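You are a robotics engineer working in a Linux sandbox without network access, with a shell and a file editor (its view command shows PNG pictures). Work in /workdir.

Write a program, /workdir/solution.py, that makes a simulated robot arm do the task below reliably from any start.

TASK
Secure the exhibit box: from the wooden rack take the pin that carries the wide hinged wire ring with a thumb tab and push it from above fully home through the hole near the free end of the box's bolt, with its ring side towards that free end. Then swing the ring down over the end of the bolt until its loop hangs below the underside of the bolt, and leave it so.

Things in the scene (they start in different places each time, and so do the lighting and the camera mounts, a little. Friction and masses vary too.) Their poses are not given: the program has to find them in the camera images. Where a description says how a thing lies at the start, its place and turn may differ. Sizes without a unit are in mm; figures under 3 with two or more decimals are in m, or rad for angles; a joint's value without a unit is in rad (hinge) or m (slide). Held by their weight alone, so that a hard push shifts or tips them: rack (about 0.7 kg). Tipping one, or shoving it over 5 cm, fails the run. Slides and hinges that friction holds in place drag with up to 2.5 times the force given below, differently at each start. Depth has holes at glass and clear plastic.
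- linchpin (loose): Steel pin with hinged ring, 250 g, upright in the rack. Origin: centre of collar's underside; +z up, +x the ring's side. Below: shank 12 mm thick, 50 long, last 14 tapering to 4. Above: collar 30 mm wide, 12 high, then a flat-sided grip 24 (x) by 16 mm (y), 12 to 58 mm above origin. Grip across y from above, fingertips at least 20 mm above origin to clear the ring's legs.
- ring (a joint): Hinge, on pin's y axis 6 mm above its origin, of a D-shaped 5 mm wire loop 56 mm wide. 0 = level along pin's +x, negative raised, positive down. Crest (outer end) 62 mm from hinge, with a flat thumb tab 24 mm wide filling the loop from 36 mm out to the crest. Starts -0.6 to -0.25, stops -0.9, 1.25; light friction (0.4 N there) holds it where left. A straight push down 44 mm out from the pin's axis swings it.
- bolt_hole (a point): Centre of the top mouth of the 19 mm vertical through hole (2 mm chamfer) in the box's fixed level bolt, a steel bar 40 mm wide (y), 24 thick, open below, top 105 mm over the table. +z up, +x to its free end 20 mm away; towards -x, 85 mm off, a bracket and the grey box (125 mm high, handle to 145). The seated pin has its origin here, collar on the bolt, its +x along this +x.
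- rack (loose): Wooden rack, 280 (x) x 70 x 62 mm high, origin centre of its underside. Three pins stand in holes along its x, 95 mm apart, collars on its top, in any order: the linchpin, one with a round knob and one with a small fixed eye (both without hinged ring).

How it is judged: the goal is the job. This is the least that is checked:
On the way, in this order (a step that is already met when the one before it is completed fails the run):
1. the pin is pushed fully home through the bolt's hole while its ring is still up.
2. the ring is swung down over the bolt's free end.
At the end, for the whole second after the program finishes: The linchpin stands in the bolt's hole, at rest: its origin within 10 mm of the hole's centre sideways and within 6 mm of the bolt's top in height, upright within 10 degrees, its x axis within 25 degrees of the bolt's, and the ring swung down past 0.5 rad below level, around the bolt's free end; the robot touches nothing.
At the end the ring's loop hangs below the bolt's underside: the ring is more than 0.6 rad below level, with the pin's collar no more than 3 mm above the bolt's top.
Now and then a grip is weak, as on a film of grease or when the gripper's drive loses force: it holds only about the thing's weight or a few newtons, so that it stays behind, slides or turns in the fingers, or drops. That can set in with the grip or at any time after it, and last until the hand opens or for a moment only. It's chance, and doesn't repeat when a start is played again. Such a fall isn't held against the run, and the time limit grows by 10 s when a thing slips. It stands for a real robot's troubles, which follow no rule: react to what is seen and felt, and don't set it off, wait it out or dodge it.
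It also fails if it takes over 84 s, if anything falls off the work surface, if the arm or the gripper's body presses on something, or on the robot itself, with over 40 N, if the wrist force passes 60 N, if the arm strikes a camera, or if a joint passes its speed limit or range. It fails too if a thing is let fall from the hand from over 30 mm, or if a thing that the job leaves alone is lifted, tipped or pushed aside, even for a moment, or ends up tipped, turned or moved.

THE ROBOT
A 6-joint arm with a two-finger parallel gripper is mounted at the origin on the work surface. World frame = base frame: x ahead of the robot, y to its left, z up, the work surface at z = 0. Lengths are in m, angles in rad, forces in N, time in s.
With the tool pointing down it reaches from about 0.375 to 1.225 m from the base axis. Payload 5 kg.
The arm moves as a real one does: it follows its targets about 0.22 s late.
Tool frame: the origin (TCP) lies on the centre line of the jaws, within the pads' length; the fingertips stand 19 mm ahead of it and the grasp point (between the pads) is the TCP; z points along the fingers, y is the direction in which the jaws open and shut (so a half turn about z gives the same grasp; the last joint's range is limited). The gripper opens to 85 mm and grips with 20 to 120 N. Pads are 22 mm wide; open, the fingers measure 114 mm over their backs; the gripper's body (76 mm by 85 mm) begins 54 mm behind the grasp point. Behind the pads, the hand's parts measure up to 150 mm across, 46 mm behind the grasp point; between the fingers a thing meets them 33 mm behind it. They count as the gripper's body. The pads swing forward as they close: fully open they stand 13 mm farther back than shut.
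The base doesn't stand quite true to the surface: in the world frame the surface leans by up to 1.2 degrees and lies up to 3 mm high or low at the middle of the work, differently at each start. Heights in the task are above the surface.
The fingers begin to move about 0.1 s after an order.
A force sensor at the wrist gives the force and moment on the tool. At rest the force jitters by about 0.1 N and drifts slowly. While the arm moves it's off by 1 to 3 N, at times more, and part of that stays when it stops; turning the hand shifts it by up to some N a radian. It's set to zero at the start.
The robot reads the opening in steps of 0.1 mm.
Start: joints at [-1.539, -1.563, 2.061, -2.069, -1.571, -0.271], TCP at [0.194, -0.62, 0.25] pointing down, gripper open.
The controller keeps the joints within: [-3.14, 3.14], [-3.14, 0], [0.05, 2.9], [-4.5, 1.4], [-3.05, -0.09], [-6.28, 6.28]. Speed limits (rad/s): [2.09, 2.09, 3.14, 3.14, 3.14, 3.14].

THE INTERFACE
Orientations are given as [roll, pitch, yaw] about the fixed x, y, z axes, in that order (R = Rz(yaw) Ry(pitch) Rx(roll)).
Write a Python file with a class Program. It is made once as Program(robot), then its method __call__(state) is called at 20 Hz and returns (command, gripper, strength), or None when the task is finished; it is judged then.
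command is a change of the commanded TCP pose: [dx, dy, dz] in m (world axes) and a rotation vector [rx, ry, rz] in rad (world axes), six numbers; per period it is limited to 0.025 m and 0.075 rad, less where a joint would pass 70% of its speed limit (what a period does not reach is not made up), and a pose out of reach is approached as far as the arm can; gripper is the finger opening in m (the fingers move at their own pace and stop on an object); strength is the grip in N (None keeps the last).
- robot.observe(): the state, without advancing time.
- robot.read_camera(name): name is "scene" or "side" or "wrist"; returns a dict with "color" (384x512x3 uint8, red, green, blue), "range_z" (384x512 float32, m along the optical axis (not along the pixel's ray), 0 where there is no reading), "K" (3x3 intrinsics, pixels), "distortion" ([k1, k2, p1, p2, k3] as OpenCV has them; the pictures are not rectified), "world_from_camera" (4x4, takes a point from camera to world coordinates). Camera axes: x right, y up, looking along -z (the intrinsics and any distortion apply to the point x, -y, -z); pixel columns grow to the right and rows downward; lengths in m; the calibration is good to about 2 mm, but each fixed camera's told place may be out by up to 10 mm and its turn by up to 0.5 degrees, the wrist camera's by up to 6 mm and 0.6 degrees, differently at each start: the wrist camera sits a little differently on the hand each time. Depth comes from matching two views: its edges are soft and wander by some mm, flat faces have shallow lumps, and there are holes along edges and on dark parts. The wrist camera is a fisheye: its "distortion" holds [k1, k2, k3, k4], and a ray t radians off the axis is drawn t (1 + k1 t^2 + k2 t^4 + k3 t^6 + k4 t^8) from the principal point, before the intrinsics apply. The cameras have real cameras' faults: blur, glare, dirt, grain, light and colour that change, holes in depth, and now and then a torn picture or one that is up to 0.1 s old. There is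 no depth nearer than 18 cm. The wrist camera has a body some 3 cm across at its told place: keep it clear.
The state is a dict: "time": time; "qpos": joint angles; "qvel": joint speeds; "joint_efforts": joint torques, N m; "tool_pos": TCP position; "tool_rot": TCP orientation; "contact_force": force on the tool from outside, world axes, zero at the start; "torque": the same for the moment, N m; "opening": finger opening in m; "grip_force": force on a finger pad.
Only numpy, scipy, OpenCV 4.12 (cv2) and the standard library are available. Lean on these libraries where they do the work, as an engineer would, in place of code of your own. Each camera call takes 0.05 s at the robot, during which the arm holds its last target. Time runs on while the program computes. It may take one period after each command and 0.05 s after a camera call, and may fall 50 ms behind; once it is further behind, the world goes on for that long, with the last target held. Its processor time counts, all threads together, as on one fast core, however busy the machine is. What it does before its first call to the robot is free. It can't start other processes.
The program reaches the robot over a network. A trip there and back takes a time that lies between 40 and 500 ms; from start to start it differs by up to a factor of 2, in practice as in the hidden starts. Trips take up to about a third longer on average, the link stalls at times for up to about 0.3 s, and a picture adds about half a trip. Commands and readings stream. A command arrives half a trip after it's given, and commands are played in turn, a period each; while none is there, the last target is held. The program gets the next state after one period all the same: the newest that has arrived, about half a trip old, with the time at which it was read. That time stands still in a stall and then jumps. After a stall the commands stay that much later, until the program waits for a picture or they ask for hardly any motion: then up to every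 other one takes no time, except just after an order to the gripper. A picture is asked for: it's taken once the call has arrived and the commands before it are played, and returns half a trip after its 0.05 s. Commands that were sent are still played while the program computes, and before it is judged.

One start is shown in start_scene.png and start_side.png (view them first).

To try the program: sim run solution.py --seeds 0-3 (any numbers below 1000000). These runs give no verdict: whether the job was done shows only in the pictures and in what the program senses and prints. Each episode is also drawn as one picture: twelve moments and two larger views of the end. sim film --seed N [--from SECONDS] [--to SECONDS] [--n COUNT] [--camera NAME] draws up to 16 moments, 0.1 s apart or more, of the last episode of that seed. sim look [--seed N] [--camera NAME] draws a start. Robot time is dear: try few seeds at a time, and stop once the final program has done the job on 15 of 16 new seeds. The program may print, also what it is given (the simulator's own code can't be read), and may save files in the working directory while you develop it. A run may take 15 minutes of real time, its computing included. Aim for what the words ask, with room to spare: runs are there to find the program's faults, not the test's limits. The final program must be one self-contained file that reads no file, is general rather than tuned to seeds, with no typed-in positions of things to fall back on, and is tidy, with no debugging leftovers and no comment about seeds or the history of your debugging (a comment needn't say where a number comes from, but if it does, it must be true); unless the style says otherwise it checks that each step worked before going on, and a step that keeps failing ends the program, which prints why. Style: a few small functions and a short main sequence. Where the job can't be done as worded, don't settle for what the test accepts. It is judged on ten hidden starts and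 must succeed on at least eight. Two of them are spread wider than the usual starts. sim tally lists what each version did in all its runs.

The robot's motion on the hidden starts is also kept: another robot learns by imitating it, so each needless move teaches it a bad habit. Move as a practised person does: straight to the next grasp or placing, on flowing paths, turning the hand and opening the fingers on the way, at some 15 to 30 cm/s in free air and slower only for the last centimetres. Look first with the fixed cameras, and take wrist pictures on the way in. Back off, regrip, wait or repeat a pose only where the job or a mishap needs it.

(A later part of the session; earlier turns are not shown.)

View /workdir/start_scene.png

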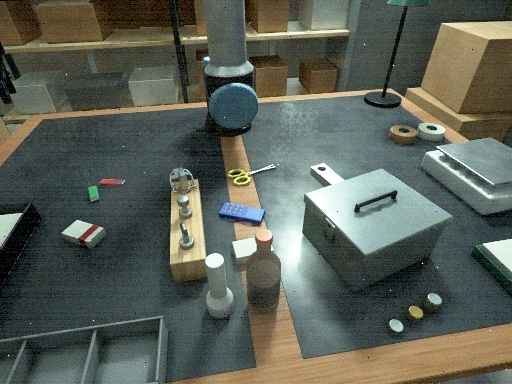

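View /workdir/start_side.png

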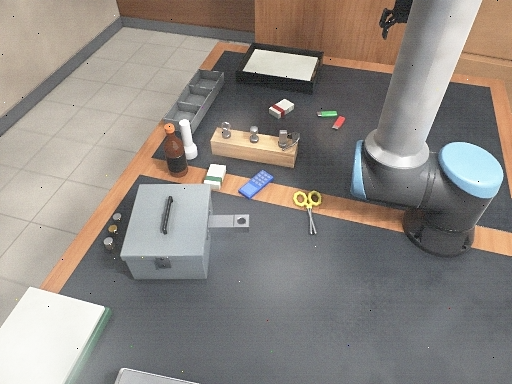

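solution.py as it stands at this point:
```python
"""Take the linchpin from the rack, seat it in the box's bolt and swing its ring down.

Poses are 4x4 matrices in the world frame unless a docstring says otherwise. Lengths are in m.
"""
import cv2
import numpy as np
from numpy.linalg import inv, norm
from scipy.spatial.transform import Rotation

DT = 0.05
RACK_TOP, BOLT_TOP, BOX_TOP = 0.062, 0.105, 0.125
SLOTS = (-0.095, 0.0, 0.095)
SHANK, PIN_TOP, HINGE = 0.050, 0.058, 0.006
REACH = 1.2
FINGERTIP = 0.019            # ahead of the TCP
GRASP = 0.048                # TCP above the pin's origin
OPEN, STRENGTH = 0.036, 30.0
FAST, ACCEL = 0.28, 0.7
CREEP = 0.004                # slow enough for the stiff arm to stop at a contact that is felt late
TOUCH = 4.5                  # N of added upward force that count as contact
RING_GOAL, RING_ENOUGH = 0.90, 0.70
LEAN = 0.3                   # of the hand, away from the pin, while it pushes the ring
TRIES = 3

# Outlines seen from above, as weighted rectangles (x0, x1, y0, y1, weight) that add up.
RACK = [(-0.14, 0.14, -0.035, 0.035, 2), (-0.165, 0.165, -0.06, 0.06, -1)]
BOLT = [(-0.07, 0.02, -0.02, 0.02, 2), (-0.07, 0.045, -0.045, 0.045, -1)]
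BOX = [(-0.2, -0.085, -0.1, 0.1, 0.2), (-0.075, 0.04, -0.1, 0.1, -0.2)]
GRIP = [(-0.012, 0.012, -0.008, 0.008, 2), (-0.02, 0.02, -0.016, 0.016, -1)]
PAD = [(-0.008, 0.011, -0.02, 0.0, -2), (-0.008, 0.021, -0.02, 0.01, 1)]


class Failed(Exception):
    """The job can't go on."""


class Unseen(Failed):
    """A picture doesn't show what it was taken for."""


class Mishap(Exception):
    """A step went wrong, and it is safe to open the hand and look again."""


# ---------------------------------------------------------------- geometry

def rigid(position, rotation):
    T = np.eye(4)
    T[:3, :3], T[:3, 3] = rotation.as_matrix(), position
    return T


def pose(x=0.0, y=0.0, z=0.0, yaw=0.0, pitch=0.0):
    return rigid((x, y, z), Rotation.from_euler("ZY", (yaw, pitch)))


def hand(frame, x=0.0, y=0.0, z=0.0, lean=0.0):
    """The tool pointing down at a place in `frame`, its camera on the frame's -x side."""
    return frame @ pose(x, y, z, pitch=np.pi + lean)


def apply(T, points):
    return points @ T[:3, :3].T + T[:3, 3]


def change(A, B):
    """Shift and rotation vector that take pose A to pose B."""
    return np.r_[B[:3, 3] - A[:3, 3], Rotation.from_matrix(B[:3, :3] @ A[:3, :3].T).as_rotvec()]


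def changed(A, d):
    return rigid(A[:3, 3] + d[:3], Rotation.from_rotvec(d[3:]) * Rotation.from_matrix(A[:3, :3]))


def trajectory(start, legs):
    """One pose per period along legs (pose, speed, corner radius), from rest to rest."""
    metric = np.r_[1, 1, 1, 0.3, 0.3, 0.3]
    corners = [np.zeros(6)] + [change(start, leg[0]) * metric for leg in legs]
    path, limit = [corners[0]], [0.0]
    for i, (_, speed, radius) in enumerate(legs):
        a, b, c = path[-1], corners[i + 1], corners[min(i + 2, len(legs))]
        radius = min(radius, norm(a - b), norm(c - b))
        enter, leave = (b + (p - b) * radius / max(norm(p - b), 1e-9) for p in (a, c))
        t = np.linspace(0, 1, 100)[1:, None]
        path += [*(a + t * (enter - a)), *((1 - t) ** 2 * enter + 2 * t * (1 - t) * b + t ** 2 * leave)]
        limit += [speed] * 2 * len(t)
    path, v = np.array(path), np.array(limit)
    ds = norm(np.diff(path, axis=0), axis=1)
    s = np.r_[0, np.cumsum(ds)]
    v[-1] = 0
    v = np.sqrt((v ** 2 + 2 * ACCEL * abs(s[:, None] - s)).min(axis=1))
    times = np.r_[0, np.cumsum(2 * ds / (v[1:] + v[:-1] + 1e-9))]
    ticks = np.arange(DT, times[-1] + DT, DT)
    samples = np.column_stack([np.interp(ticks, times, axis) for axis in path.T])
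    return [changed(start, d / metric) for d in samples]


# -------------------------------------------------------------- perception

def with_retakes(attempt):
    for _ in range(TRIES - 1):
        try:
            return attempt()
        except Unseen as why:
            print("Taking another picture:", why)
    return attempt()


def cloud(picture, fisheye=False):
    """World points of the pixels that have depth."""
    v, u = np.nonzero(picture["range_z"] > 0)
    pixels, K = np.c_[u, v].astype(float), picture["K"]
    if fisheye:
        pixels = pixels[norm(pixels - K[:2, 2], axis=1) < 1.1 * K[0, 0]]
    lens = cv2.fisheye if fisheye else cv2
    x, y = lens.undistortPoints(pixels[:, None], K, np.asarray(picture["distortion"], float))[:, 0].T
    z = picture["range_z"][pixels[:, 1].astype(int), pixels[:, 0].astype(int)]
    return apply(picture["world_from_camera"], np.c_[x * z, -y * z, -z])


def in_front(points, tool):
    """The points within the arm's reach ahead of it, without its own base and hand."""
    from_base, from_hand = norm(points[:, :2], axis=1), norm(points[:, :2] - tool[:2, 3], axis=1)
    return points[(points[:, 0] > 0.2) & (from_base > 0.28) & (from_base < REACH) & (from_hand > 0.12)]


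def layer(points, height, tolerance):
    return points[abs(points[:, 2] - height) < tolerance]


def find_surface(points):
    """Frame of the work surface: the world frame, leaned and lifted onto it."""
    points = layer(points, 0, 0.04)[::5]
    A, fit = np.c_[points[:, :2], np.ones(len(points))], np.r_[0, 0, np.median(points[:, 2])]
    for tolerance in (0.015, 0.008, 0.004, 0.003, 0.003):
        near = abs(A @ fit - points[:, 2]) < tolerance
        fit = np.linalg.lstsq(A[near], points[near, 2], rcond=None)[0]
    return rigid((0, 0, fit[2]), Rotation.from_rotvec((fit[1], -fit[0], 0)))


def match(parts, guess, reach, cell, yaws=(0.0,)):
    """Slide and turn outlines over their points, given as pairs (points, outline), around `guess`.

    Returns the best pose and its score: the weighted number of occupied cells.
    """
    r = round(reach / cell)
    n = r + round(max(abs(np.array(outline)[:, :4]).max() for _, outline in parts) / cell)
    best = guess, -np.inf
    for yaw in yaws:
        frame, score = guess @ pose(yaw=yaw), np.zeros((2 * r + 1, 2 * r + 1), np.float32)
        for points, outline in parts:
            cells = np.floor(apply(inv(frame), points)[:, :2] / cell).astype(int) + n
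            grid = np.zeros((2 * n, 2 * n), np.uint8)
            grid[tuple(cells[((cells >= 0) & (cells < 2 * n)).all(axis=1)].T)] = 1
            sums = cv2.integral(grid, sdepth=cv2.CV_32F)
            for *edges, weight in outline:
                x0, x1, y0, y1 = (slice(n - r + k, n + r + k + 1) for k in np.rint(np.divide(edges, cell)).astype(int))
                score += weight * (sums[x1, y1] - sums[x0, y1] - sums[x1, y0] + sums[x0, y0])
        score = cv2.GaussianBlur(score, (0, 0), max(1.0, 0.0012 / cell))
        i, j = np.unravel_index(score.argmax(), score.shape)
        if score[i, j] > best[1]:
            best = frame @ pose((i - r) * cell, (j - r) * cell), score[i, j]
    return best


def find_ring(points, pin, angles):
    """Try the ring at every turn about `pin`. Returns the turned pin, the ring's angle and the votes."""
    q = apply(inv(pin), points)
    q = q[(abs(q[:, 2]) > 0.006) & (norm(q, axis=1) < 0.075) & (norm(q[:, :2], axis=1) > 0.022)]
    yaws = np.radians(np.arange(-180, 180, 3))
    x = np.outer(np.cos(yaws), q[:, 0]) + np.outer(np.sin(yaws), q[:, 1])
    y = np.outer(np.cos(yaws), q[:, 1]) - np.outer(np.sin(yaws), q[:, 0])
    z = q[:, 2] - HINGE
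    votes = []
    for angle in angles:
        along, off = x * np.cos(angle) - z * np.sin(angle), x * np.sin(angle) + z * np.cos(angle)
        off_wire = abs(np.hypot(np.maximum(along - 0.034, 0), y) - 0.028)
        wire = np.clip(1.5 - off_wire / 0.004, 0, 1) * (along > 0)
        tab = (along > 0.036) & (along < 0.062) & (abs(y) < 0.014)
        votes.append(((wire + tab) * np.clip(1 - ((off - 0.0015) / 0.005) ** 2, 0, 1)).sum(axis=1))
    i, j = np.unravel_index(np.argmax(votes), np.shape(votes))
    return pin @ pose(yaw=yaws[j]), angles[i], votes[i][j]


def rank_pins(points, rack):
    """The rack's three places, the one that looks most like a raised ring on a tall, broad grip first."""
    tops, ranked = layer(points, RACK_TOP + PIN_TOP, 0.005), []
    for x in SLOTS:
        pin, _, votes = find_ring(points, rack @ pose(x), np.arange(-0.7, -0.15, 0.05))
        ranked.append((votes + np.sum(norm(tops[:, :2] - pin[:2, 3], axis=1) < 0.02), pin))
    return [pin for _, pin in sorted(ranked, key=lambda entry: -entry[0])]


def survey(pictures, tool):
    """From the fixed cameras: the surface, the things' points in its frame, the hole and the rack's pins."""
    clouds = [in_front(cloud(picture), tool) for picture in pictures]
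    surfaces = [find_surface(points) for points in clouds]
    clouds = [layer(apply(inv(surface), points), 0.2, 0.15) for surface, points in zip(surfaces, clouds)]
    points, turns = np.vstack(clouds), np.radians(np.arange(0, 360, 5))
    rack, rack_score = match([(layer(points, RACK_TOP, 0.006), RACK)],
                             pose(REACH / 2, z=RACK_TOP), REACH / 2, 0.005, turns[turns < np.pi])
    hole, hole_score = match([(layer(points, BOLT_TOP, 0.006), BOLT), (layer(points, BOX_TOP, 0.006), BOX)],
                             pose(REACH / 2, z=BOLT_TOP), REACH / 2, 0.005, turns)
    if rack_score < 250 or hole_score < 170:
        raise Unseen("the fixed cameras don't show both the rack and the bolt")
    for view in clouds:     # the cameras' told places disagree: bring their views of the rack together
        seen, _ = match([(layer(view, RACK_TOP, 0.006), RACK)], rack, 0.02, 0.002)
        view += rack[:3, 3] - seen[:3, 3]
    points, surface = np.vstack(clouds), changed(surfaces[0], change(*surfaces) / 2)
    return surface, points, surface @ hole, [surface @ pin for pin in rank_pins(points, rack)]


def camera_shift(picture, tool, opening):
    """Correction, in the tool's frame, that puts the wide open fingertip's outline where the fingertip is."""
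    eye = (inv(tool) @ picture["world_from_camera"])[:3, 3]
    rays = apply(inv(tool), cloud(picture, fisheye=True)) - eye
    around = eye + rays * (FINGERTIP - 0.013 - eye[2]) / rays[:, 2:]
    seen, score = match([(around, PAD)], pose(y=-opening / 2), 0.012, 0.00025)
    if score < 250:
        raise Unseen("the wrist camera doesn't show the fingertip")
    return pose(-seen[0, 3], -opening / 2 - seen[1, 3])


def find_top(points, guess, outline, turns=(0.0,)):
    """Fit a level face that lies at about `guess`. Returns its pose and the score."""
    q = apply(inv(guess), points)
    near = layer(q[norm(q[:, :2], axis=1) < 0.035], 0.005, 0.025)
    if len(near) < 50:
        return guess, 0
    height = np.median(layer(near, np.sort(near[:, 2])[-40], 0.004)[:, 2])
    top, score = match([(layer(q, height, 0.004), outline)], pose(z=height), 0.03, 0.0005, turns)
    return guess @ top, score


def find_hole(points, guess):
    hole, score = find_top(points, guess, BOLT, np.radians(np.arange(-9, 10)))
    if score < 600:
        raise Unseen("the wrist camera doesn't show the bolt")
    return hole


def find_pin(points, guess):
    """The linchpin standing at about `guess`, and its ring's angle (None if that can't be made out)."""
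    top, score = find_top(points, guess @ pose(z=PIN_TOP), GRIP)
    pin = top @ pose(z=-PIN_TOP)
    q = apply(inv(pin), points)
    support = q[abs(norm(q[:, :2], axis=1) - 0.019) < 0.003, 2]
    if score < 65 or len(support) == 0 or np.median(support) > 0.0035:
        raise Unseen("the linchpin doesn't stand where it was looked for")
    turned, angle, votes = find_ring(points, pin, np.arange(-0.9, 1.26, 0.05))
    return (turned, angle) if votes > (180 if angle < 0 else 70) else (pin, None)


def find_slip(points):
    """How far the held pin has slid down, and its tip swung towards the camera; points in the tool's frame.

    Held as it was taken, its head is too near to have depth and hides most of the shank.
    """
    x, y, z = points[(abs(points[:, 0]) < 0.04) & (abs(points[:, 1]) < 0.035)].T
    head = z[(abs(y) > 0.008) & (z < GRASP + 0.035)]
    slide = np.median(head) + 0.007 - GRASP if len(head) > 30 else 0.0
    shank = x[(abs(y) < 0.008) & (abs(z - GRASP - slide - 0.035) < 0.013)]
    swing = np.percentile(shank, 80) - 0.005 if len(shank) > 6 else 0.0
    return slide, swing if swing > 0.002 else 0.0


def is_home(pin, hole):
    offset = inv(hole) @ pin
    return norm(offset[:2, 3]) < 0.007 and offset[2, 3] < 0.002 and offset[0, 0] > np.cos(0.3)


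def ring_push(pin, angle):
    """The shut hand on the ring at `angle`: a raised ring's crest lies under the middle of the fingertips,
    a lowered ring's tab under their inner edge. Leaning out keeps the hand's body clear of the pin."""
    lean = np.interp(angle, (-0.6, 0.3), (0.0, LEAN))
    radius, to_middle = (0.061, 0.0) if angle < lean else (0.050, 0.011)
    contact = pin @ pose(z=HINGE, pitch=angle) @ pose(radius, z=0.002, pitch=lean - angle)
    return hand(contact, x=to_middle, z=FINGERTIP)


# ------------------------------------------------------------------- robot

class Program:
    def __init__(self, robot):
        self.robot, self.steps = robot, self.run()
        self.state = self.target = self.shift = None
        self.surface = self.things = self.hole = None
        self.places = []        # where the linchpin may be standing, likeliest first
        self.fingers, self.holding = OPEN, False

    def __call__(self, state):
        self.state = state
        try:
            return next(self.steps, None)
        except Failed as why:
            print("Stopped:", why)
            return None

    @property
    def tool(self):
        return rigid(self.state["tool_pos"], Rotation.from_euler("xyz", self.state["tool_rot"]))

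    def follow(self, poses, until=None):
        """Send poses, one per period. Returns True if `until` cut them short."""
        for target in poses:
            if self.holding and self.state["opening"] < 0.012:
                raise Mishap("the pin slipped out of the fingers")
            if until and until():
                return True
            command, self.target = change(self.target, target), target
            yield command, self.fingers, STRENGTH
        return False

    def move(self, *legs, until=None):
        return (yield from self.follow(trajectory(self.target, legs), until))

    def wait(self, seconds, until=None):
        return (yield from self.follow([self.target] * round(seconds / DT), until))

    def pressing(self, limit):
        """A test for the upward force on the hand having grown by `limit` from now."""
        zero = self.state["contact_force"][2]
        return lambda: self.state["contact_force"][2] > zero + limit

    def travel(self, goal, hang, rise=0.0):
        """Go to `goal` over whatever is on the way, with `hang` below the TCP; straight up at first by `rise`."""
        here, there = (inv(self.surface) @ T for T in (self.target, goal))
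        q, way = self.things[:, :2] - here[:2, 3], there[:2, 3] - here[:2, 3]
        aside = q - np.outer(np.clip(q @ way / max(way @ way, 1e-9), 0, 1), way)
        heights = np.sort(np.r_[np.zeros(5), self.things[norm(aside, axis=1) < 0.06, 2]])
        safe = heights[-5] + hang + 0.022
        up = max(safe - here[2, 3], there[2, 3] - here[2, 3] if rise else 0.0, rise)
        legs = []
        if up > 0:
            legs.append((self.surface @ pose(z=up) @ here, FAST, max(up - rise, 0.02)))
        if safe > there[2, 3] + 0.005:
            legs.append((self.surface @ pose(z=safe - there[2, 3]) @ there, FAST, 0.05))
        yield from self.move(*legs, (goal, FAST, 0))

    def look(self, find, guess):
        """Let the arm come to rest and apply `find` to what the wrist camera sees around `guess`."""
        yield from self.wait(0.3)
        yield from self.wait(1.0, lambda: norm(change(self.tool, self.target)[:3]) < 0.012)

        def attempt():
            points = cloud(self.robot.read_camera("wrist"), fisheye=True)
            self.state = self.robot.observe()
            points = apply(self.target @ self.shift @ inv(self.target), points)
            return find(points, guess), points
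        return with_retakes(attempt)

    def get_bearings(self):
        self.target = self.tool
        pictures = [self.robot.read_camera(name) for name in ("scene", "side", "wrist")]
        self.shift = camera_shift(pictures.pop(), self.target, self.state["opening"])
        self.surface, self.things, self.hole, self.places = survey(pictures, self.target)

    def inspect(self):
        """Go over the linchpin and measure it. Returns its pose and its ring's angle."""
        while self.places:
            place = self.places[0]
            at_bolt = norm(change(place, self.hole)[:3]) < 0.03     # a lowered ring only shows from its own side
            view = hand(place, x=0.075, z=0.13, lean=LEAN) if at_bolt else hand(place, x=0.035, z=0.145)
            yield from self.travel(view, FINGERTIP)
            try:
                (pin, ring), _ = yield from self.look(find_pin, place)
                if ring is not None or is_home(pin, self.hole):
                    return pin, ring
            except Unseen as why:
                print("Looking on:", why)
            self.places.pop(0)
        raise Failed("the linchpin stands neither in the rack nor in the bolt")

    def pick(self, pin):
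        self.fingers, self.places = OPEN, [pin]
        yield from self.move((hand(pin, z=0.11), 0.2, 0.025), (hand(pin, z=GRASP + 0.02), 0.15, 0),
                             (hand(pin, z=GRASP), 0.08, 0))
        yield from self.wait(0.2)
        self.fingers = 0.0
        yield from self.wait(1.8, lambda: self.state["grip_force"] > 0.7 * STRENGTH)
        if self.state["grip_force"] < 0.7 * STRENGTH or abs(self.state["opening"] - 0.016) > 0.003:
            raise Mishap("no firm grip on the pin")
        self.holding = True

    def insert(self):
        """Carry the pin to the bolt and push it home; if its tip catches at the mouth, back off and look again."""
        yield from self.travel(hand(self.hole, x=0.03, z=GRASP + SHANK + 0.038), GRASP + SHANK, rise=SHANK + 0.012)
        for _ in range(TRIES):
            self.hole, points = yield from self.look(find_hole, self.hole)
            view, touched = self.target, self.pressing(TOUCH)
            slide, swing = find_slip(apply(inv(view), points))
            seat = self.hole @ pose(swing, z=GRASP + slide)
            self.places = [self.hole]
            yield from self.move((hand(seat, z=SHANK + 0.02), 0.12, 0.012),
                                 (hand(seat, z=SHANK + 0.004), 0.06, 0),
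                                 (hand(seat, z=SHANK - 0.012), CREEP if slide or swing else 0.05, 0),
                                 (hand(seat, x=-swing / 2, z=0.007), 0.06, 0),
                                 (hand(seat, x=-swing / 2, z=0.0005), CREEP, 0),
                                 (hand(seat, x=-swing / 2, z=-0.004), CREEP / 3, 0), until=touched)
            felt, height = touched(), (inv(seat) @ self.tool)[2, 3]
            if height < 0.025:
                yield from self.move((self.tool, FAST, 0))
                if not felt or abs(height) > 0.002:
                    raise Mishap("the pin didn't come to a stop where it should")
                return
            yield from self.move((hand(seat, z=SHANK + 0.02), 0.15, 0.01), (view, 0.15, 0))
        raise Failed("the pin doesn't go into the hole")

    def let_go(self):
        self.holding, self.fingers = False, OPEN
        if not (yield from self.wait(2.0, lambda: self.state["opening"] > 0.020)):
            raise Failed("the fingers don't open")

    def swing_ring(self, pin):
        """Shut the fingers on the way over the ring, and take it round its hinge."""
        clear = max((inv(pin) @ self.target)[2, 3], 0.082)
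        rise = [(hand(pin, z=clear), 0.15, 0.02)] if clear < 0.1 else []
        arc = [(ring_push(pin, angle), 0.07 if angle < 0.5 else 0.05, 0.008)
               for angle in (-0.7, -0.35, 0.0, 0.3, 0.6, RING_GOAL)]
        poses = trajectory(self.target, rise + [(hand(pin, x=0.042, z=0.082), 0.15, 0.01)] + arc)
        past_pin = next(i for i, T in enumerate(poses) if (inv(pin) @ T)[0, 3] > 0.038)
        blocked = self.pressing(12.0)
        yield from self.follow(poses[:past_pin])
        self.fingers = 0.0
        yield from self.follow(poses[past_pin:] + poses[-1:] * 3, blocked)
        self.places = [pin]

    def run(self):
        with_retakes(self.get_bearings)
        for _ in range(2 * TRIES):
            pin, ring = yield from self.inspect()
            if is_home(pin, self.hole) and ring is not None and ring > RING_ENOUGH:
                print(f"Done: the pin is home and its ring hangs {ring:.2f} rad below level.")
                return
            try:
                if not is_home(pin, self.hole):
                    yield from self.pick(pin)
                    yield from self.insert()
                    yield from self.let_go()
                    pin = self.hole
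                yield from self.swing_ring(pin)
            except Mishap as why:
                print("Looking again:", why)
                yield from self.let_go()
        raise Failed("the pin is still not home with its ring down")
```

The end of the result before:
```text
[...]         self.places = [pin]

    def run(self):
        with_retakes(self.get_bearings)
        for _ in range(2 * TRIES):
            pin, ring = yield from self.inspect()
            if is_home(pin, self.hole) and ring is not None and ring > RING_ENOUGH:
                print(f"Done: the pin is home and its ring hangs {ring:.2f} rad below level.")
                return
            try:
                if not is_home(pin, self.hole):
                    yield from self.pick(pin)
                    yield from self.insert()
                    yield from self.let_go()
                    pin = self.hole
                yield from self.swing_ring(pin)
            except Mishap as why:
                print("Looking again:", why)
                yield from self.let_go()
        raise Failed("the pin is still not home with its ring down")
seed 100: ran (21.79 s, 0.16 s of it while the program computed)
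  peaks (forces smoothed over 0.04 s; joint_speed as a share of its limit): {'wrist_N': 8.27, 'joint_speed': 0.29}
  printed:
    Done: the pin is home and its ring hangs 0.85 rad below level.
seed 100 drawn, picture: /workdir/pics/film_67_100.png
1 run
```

```bash
cd /workdir; python3 - <<'E'
s=open('solution.py').read()
def rep(a,b):
    global s
    assert s.count(a)==1,a
    s=s.replace(a,b)
rep("def hand(frame, x=0.0, y=0.0, z=0.0, lean=0.0):","def hand(frame, x=0.0, z=0.0, lean=0.0):")
rep("pose(x, y, z, pitch=np.pi + lean)","pose(x, z=z, pitch=np.pi + lean)")
rep('''        clear = max((inv(pin) @ self.target)[2, 3], 0.082)
        rise = [(hand(pin, z=clear), 0.15, 0.02)] if clear < 0.1 else []
''','''        rise = [(hand(pin, z=0.082), 0.15, 0.02)] if (inv(pin) @ self.target)[2, 3] < 0.08 else []
''')
rep("/ rays[:, 2:]\n","/ rays[:, 2:]     # open pads stand 13 mm back\n")
rep('''0.0 if len(shank)''' if False else '''    return slide, swing if swing > 0.002 else 0.0''','''    return slide, (swing if swing > 0.002 else 0.0)''')
open('solution.py','w').write(s)
E
sim run solution.py --seeds 200-207
```

```text
seed 200: ran (19.2 s, 0.19 s of it while the program computed)
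  peaks (forces smoothed over 0.04 s; joint_speed as a share of its limit): {'wrist_N': 6.7, 'joint_speed': 0.28}
  printed:
    Done: the pin is home and its ring hangs 0.80 rad below level.
seed 201: ran (19.55 s, 0.17 s of it while the program computed)
  peaks (forces smoothed over 0.04 s; joint_speed as a share of its limit): {'wrist_N': 9.68, 'joint_speed': 0.35}
  printed:
    Done: the pin is home and its ring hangs 0.80 rad below level.
seed 202: ran (25.23 s, 0.17 s of it while the program computed)
  peaks (forces smoothed over 0.04 s; joint_speed as a share of its limit): {'wrist_N': 8.35, 'joint_speed': 0.31}
  printed:
    Looking again: the pin slipped out of the fingers
    Done: the pin is home and its ring hangs 0.90 rad below level.
seed 203: ran (20.38 s, 0.17 s of it while the program computed)
  peaks (forces smoothed over 0.04 s; joint_speed as a share of its limit): {'wrist_N': 7.92, 'joint_speed': 0.35}
  printed:
    Done: the pin is home and its ring hangs 0.75 rad below level.
seed 204: ran (21.61 s, 0.22 s of it while the program computed)
  peaks (forces smoothed over 0.04 s; joint_speed as a share of its limit): {'wrist_N': 20.97, 'joint_speed': 0.41}
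  printed:
    Looking again: the pin didn't come to a stop where it should
    Done: the pin is home and its ring hangs 0.90 rad below level.
seed 205: ran (20.46 s, 0.17 s of it while the program computed)
  peaks (forces smoothed over 0.04 s; joint_speed as a share of its limit): {'wrist_N': 7.89, 'joint_speed': 0.33}
  printed:
    Done: the pin is home and its ring hangs 0.85 rad below level.
seed 206: ran (21.02 s, 0.15 s of it while the program computed)
  peaks (forces smoothed over 0.04 s; joint_speed as a share of its limit): {'wrist_N': 11.37, 'joint_speed': 0.32}
  printed:
    Done: the pin is home and its ring hangs 0.90 rad below level.
seed 207: ran (20.81 s, 0.17 s of it while the program computed)
  peaks (forces smoothed over 0.04 s; joint_speed as a share of its limit): {'wrist_N': 8.87, 'joint_speed': 0.32}
  printed:
    Done: the pin is home and its ring hangs 0.85 rad below level.
seed 200 drawn, picture: /workdir/pics/film_75_200.png
seed 201 drawn, picture: /workdir/pics/film_75_201.png
seed 202 drawn, picture: /workdir/pics/film_75_202.png
seed 203 drawn, picture: /workdir/pics/film_75_203.png
seed 204 drawn, picture: /workdir/pics/film_75_204.png
seed 205 drawn, picture: /workdir/pics/film_75_205.png
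seed 206 drawn, picture: /workdir/pics/film_75_206.png
seed 207 drawn, picture: /workdir/pics/film_75_207.png
8 run
```

View /workdir/pics/film_75_204.png

```bash
cd /workdir; sim film --seed 204 --from 10 --to 16.5 --n 16 --camera side; sim run solution.py --seeds 208-215
```

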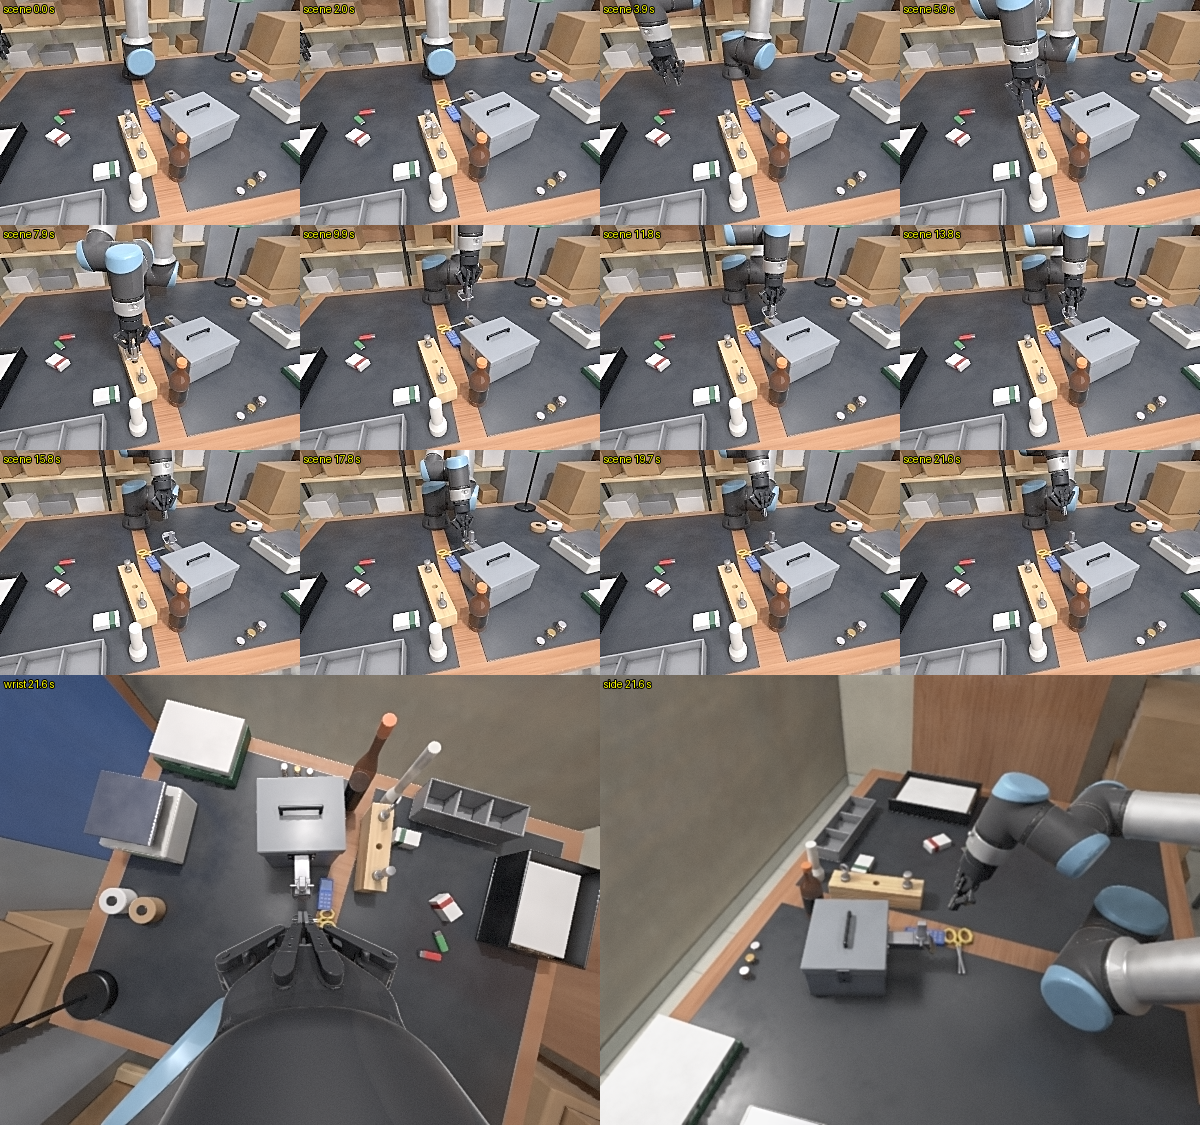

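```text
picture: /workdir/pics/part_1_204.png
seed 208: ran (21.4 s, 0.17 s of it while the program computed)
  peaks (forces smoothed over 0.04 s; joint_speed as a share of its limit): {'wrist_N': 8.77, 'joint_speed': 0.3}
  printed:
    Done: the pin is home and its ring hangs 0.85 rad below level.
seed 209: ran (20.5 s, 0.17 s of it while the program computed)
  peaks (forces smoothed over 0.04 s; joint_speed as a share of its limit): {'wrist_N': 7.65, 'joint_speed': 0.35}
  printed:
    Done: the pin is home and its ring hangs 0.85 rad below level.
seed 210: ran (22.19 s, 0.17 s of it while the program computed)
  peaks (forces smoothed over 0.04 s; joint_speed as a share of its limit): {'wrist_N': 10.96, 'joint_speed': 0.33}
  printed:
    Done: the pin is home and its ring hangs 0.95 rad below level.
seed 211: ran (20.92 s, 0.17 s of it while the program computed)
  peaks (forces smoothed over 0.04 s; joint_speed as a share of its limit): {'wrist_N': 11.5, 'joint_speed': 0.32}
  printed:
    Done: the pin is home and its ring hangs 0.85 rad below level.
seed 212: ran (21.44 s, 0.17 s of it while the program computed)
  peaks (forces smoothed over 0.04 s; joint_speed as a share of its limit): {'wrist_N': 10.94, 'joint_speed': 0.31}
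  printed:
    Done: the pin is home and its ring hangs 0.80 rad below level.
seed 213: ran (25.23 s, 0.17 s of it while the program computed)
  peaks (forces smoothed over 0.04 s; joint_speed as a share of its limit): {'wrist_N': 9.03, 'joint_speed': 0.32}
  printed:
    Done: the pin is home and its ring hangs 0.85 rad below level.
seed 214: ran (20.14 s, 0.18 s of it while the program computed)
  peaks (forces smoothed over 0.04 s; joint_speed as a share of its limit): {'wrist_N': 6.45, 'joint_speed': 0.32}
  printed:
    Done: the pin is home and its ring hangs 0.90 rad below level.
seed 215: ran (20.56 s, 0.16 s of it while the program computed)
  peaks (forces smoothed over 0.04 s; joint_speed as a share of its limit): {'wrist_N': 10.57, 'joint_speed': 0.27}
  printed:
    Done: the pin is home and its ring hangs 0.75 rad below level.
seed 208 drawn, picture: /workdir/pics/film_83_208.png
seed 209 drawn, picture: /workdir/pics/film_83_209.png
seed 210 drawn, picture: /workdir/pics/film_83_210.png
seed 211 drawn, picture: /workdir/pics/film_83_211.png
seed 212 drawn, picture: /workdir/pics/film_83_212.png
seed 213 drawn, picture: /workdir/pics/film_83_213.png
seed 214 drawn, picture: /workdir/pics/film_83_214.png
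seed 215 drawn, picture: /workdir/pics/film_83_215.png
8 run
```

```bash
cd /workdir; python3 - <<'E'
import cv2,glob,numpy as np
t=[]
for s in range(200,216):
    im=cv2.imread(glob.glob(f'pics/film_*_{s}.png')[0])
    a=cv2.resize(im[855:915,280:325],(150,200),interpolation=cv2.INTER_CUBIC)
    b=cv2.resize(im[865:1015,810:1020],(280,200),interpolation=cv2.INTER_CUBIC)
    c=np.hstack([a,b]);cv2.putText(c,str(s),(155,18),0,.6,(0,255,255),2);t.append(c)
cv2.imwrite('dev/a.png',np.vstack([np.hstack(t[i:i+4]) for i in range(0,16,4)]))
E
sim tally | tail -25
```

View /workdir/dev/a.png

View /workdir/pics/film_75_202.png

```text
versions 1-6: 34 runs
version 7, dev/logged.py: 12 runs, on seeds 9,11,15,19-27; peak wrist force 0 N, highest fall 0 mm, largest shift of a thing to be left alone 0 mm
version 8, dev/logged.py: 9 runs, on seeds 9,11,19-25; peak wrist force 13 N, highest fall 0 mm, largest shift of a thing to be left alone 0 mm
version 9, dev/logged.py: 2 runs, on seeds 19,25; peak wrist force 12 N, highest fall 0 mm, largest shift of a thing to be left alone 0 mm
version 10, dev/faulty.py: 1 runs, on seeds 30; peak wrist force 41 N, highest fall 0 mm, largest shift of a thing to be left alone 0 mm
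version 11, dev/faulty.py: 1 runs, on seeds 31; peak wrist force 38 N, highest fall 0 mm, largest shift of a thing to be left alone 0 mm
version 12, dev/faulty.py: 1 runs, on seeds 32; peak wrist force 15 N, highest fall 0 mm, largest shift of a thing to be left alone 0 mm
version 13, dev/faulty.py: 1 runs, on seeds 33; peak wrist force 12 N, highest fall 0 mm, largest shift of a thing to be left alone 0 mm
version 14, dev/faulty.py: 1 runs, on seeds 4; peak wrist force 11 N, highest fall 0 mm, largest shift of a thing to be left alone 0 mm
version 15, dev/faulty.py: 1 runs, on seeds 35; peak wrist force 15 N, highest fall 0 mm, largest shift of a thing to be left alone 0 mm
version 16, dev/faulty.py: 3 runs, on seeds 36-38; peak wrist force 11 N, highest fall 116 mm, largest shift of a thing to be left alone 2 mm
version 17, solution.py: 1 runs, on seeds 100; peak wrist force 8 N, highest fall 0 mm, largest shift of a thing to be left alone 0 mm
version 18, solution.py as it stands: 16 runs, on seeds 200-215; peak wrist force 21 N, highest fall 0 mm, largest shift of a thing to be left alone 0 mm
```

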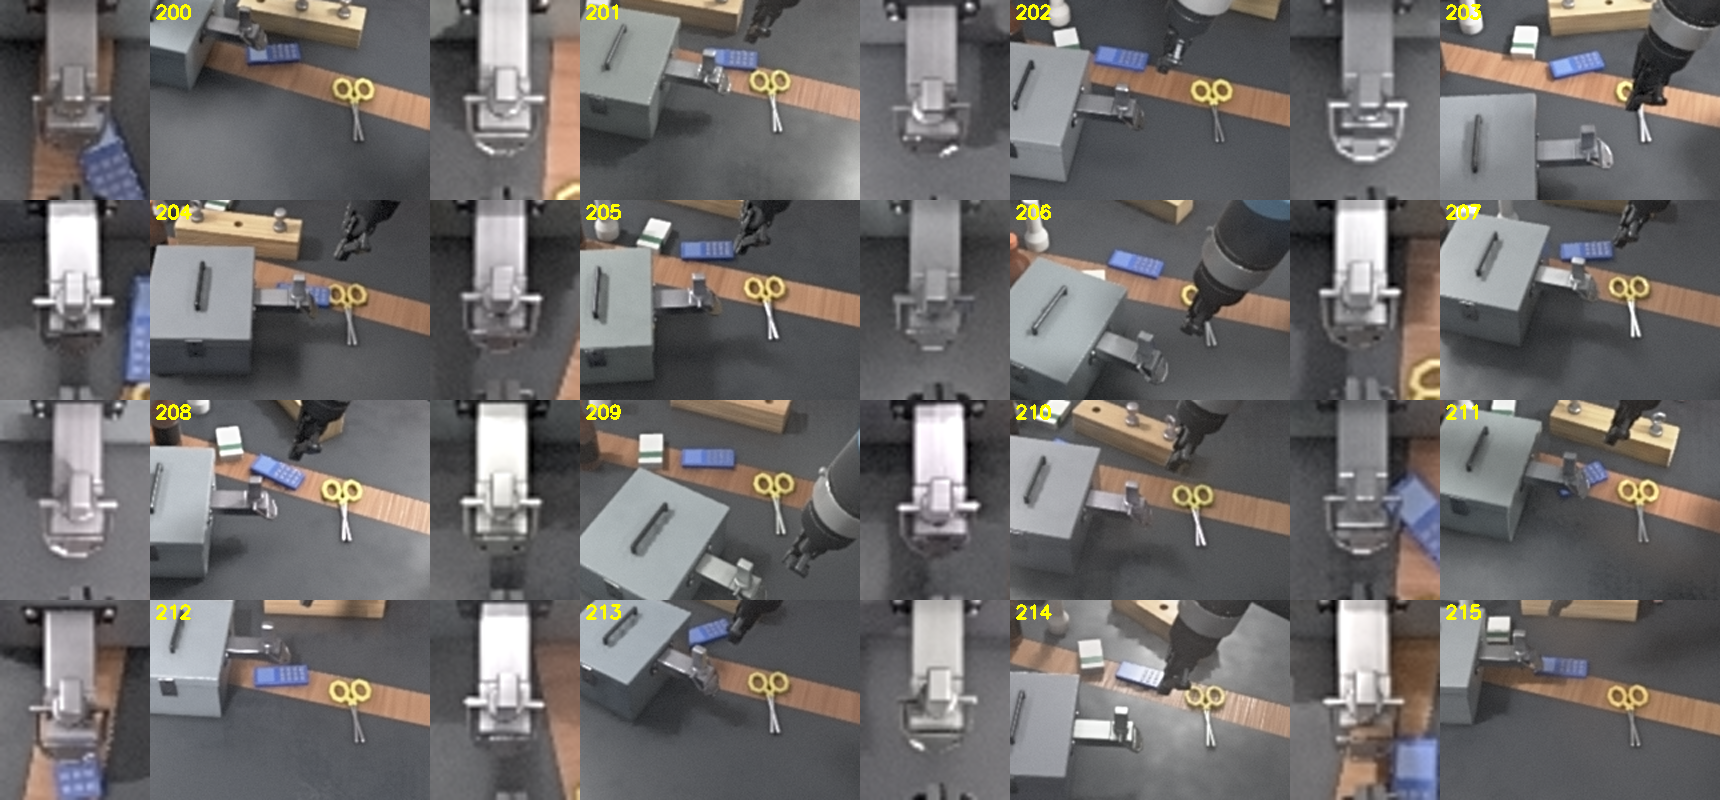

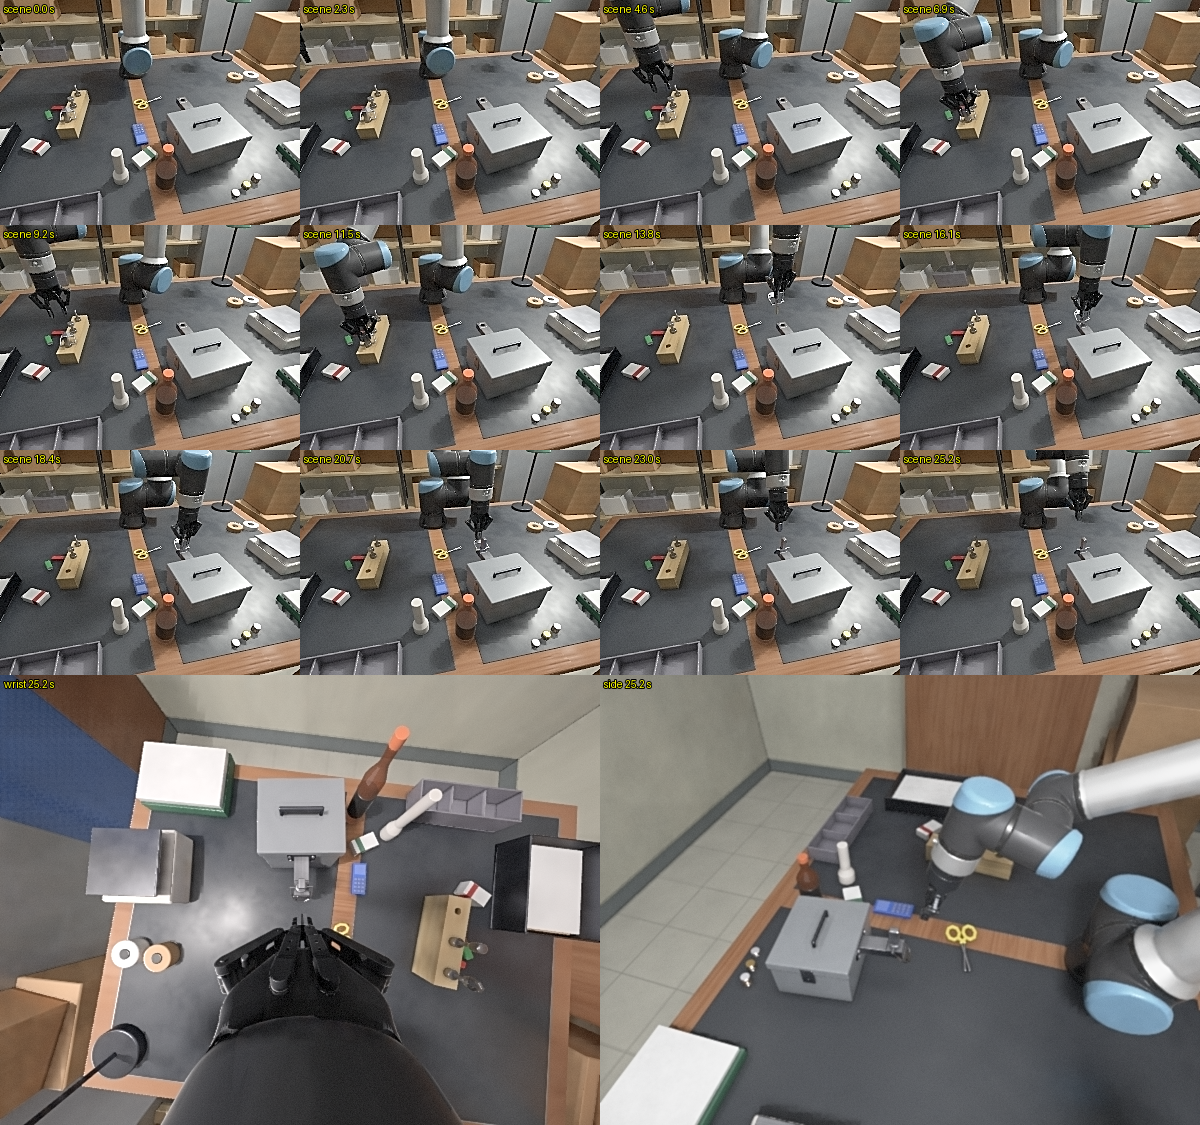

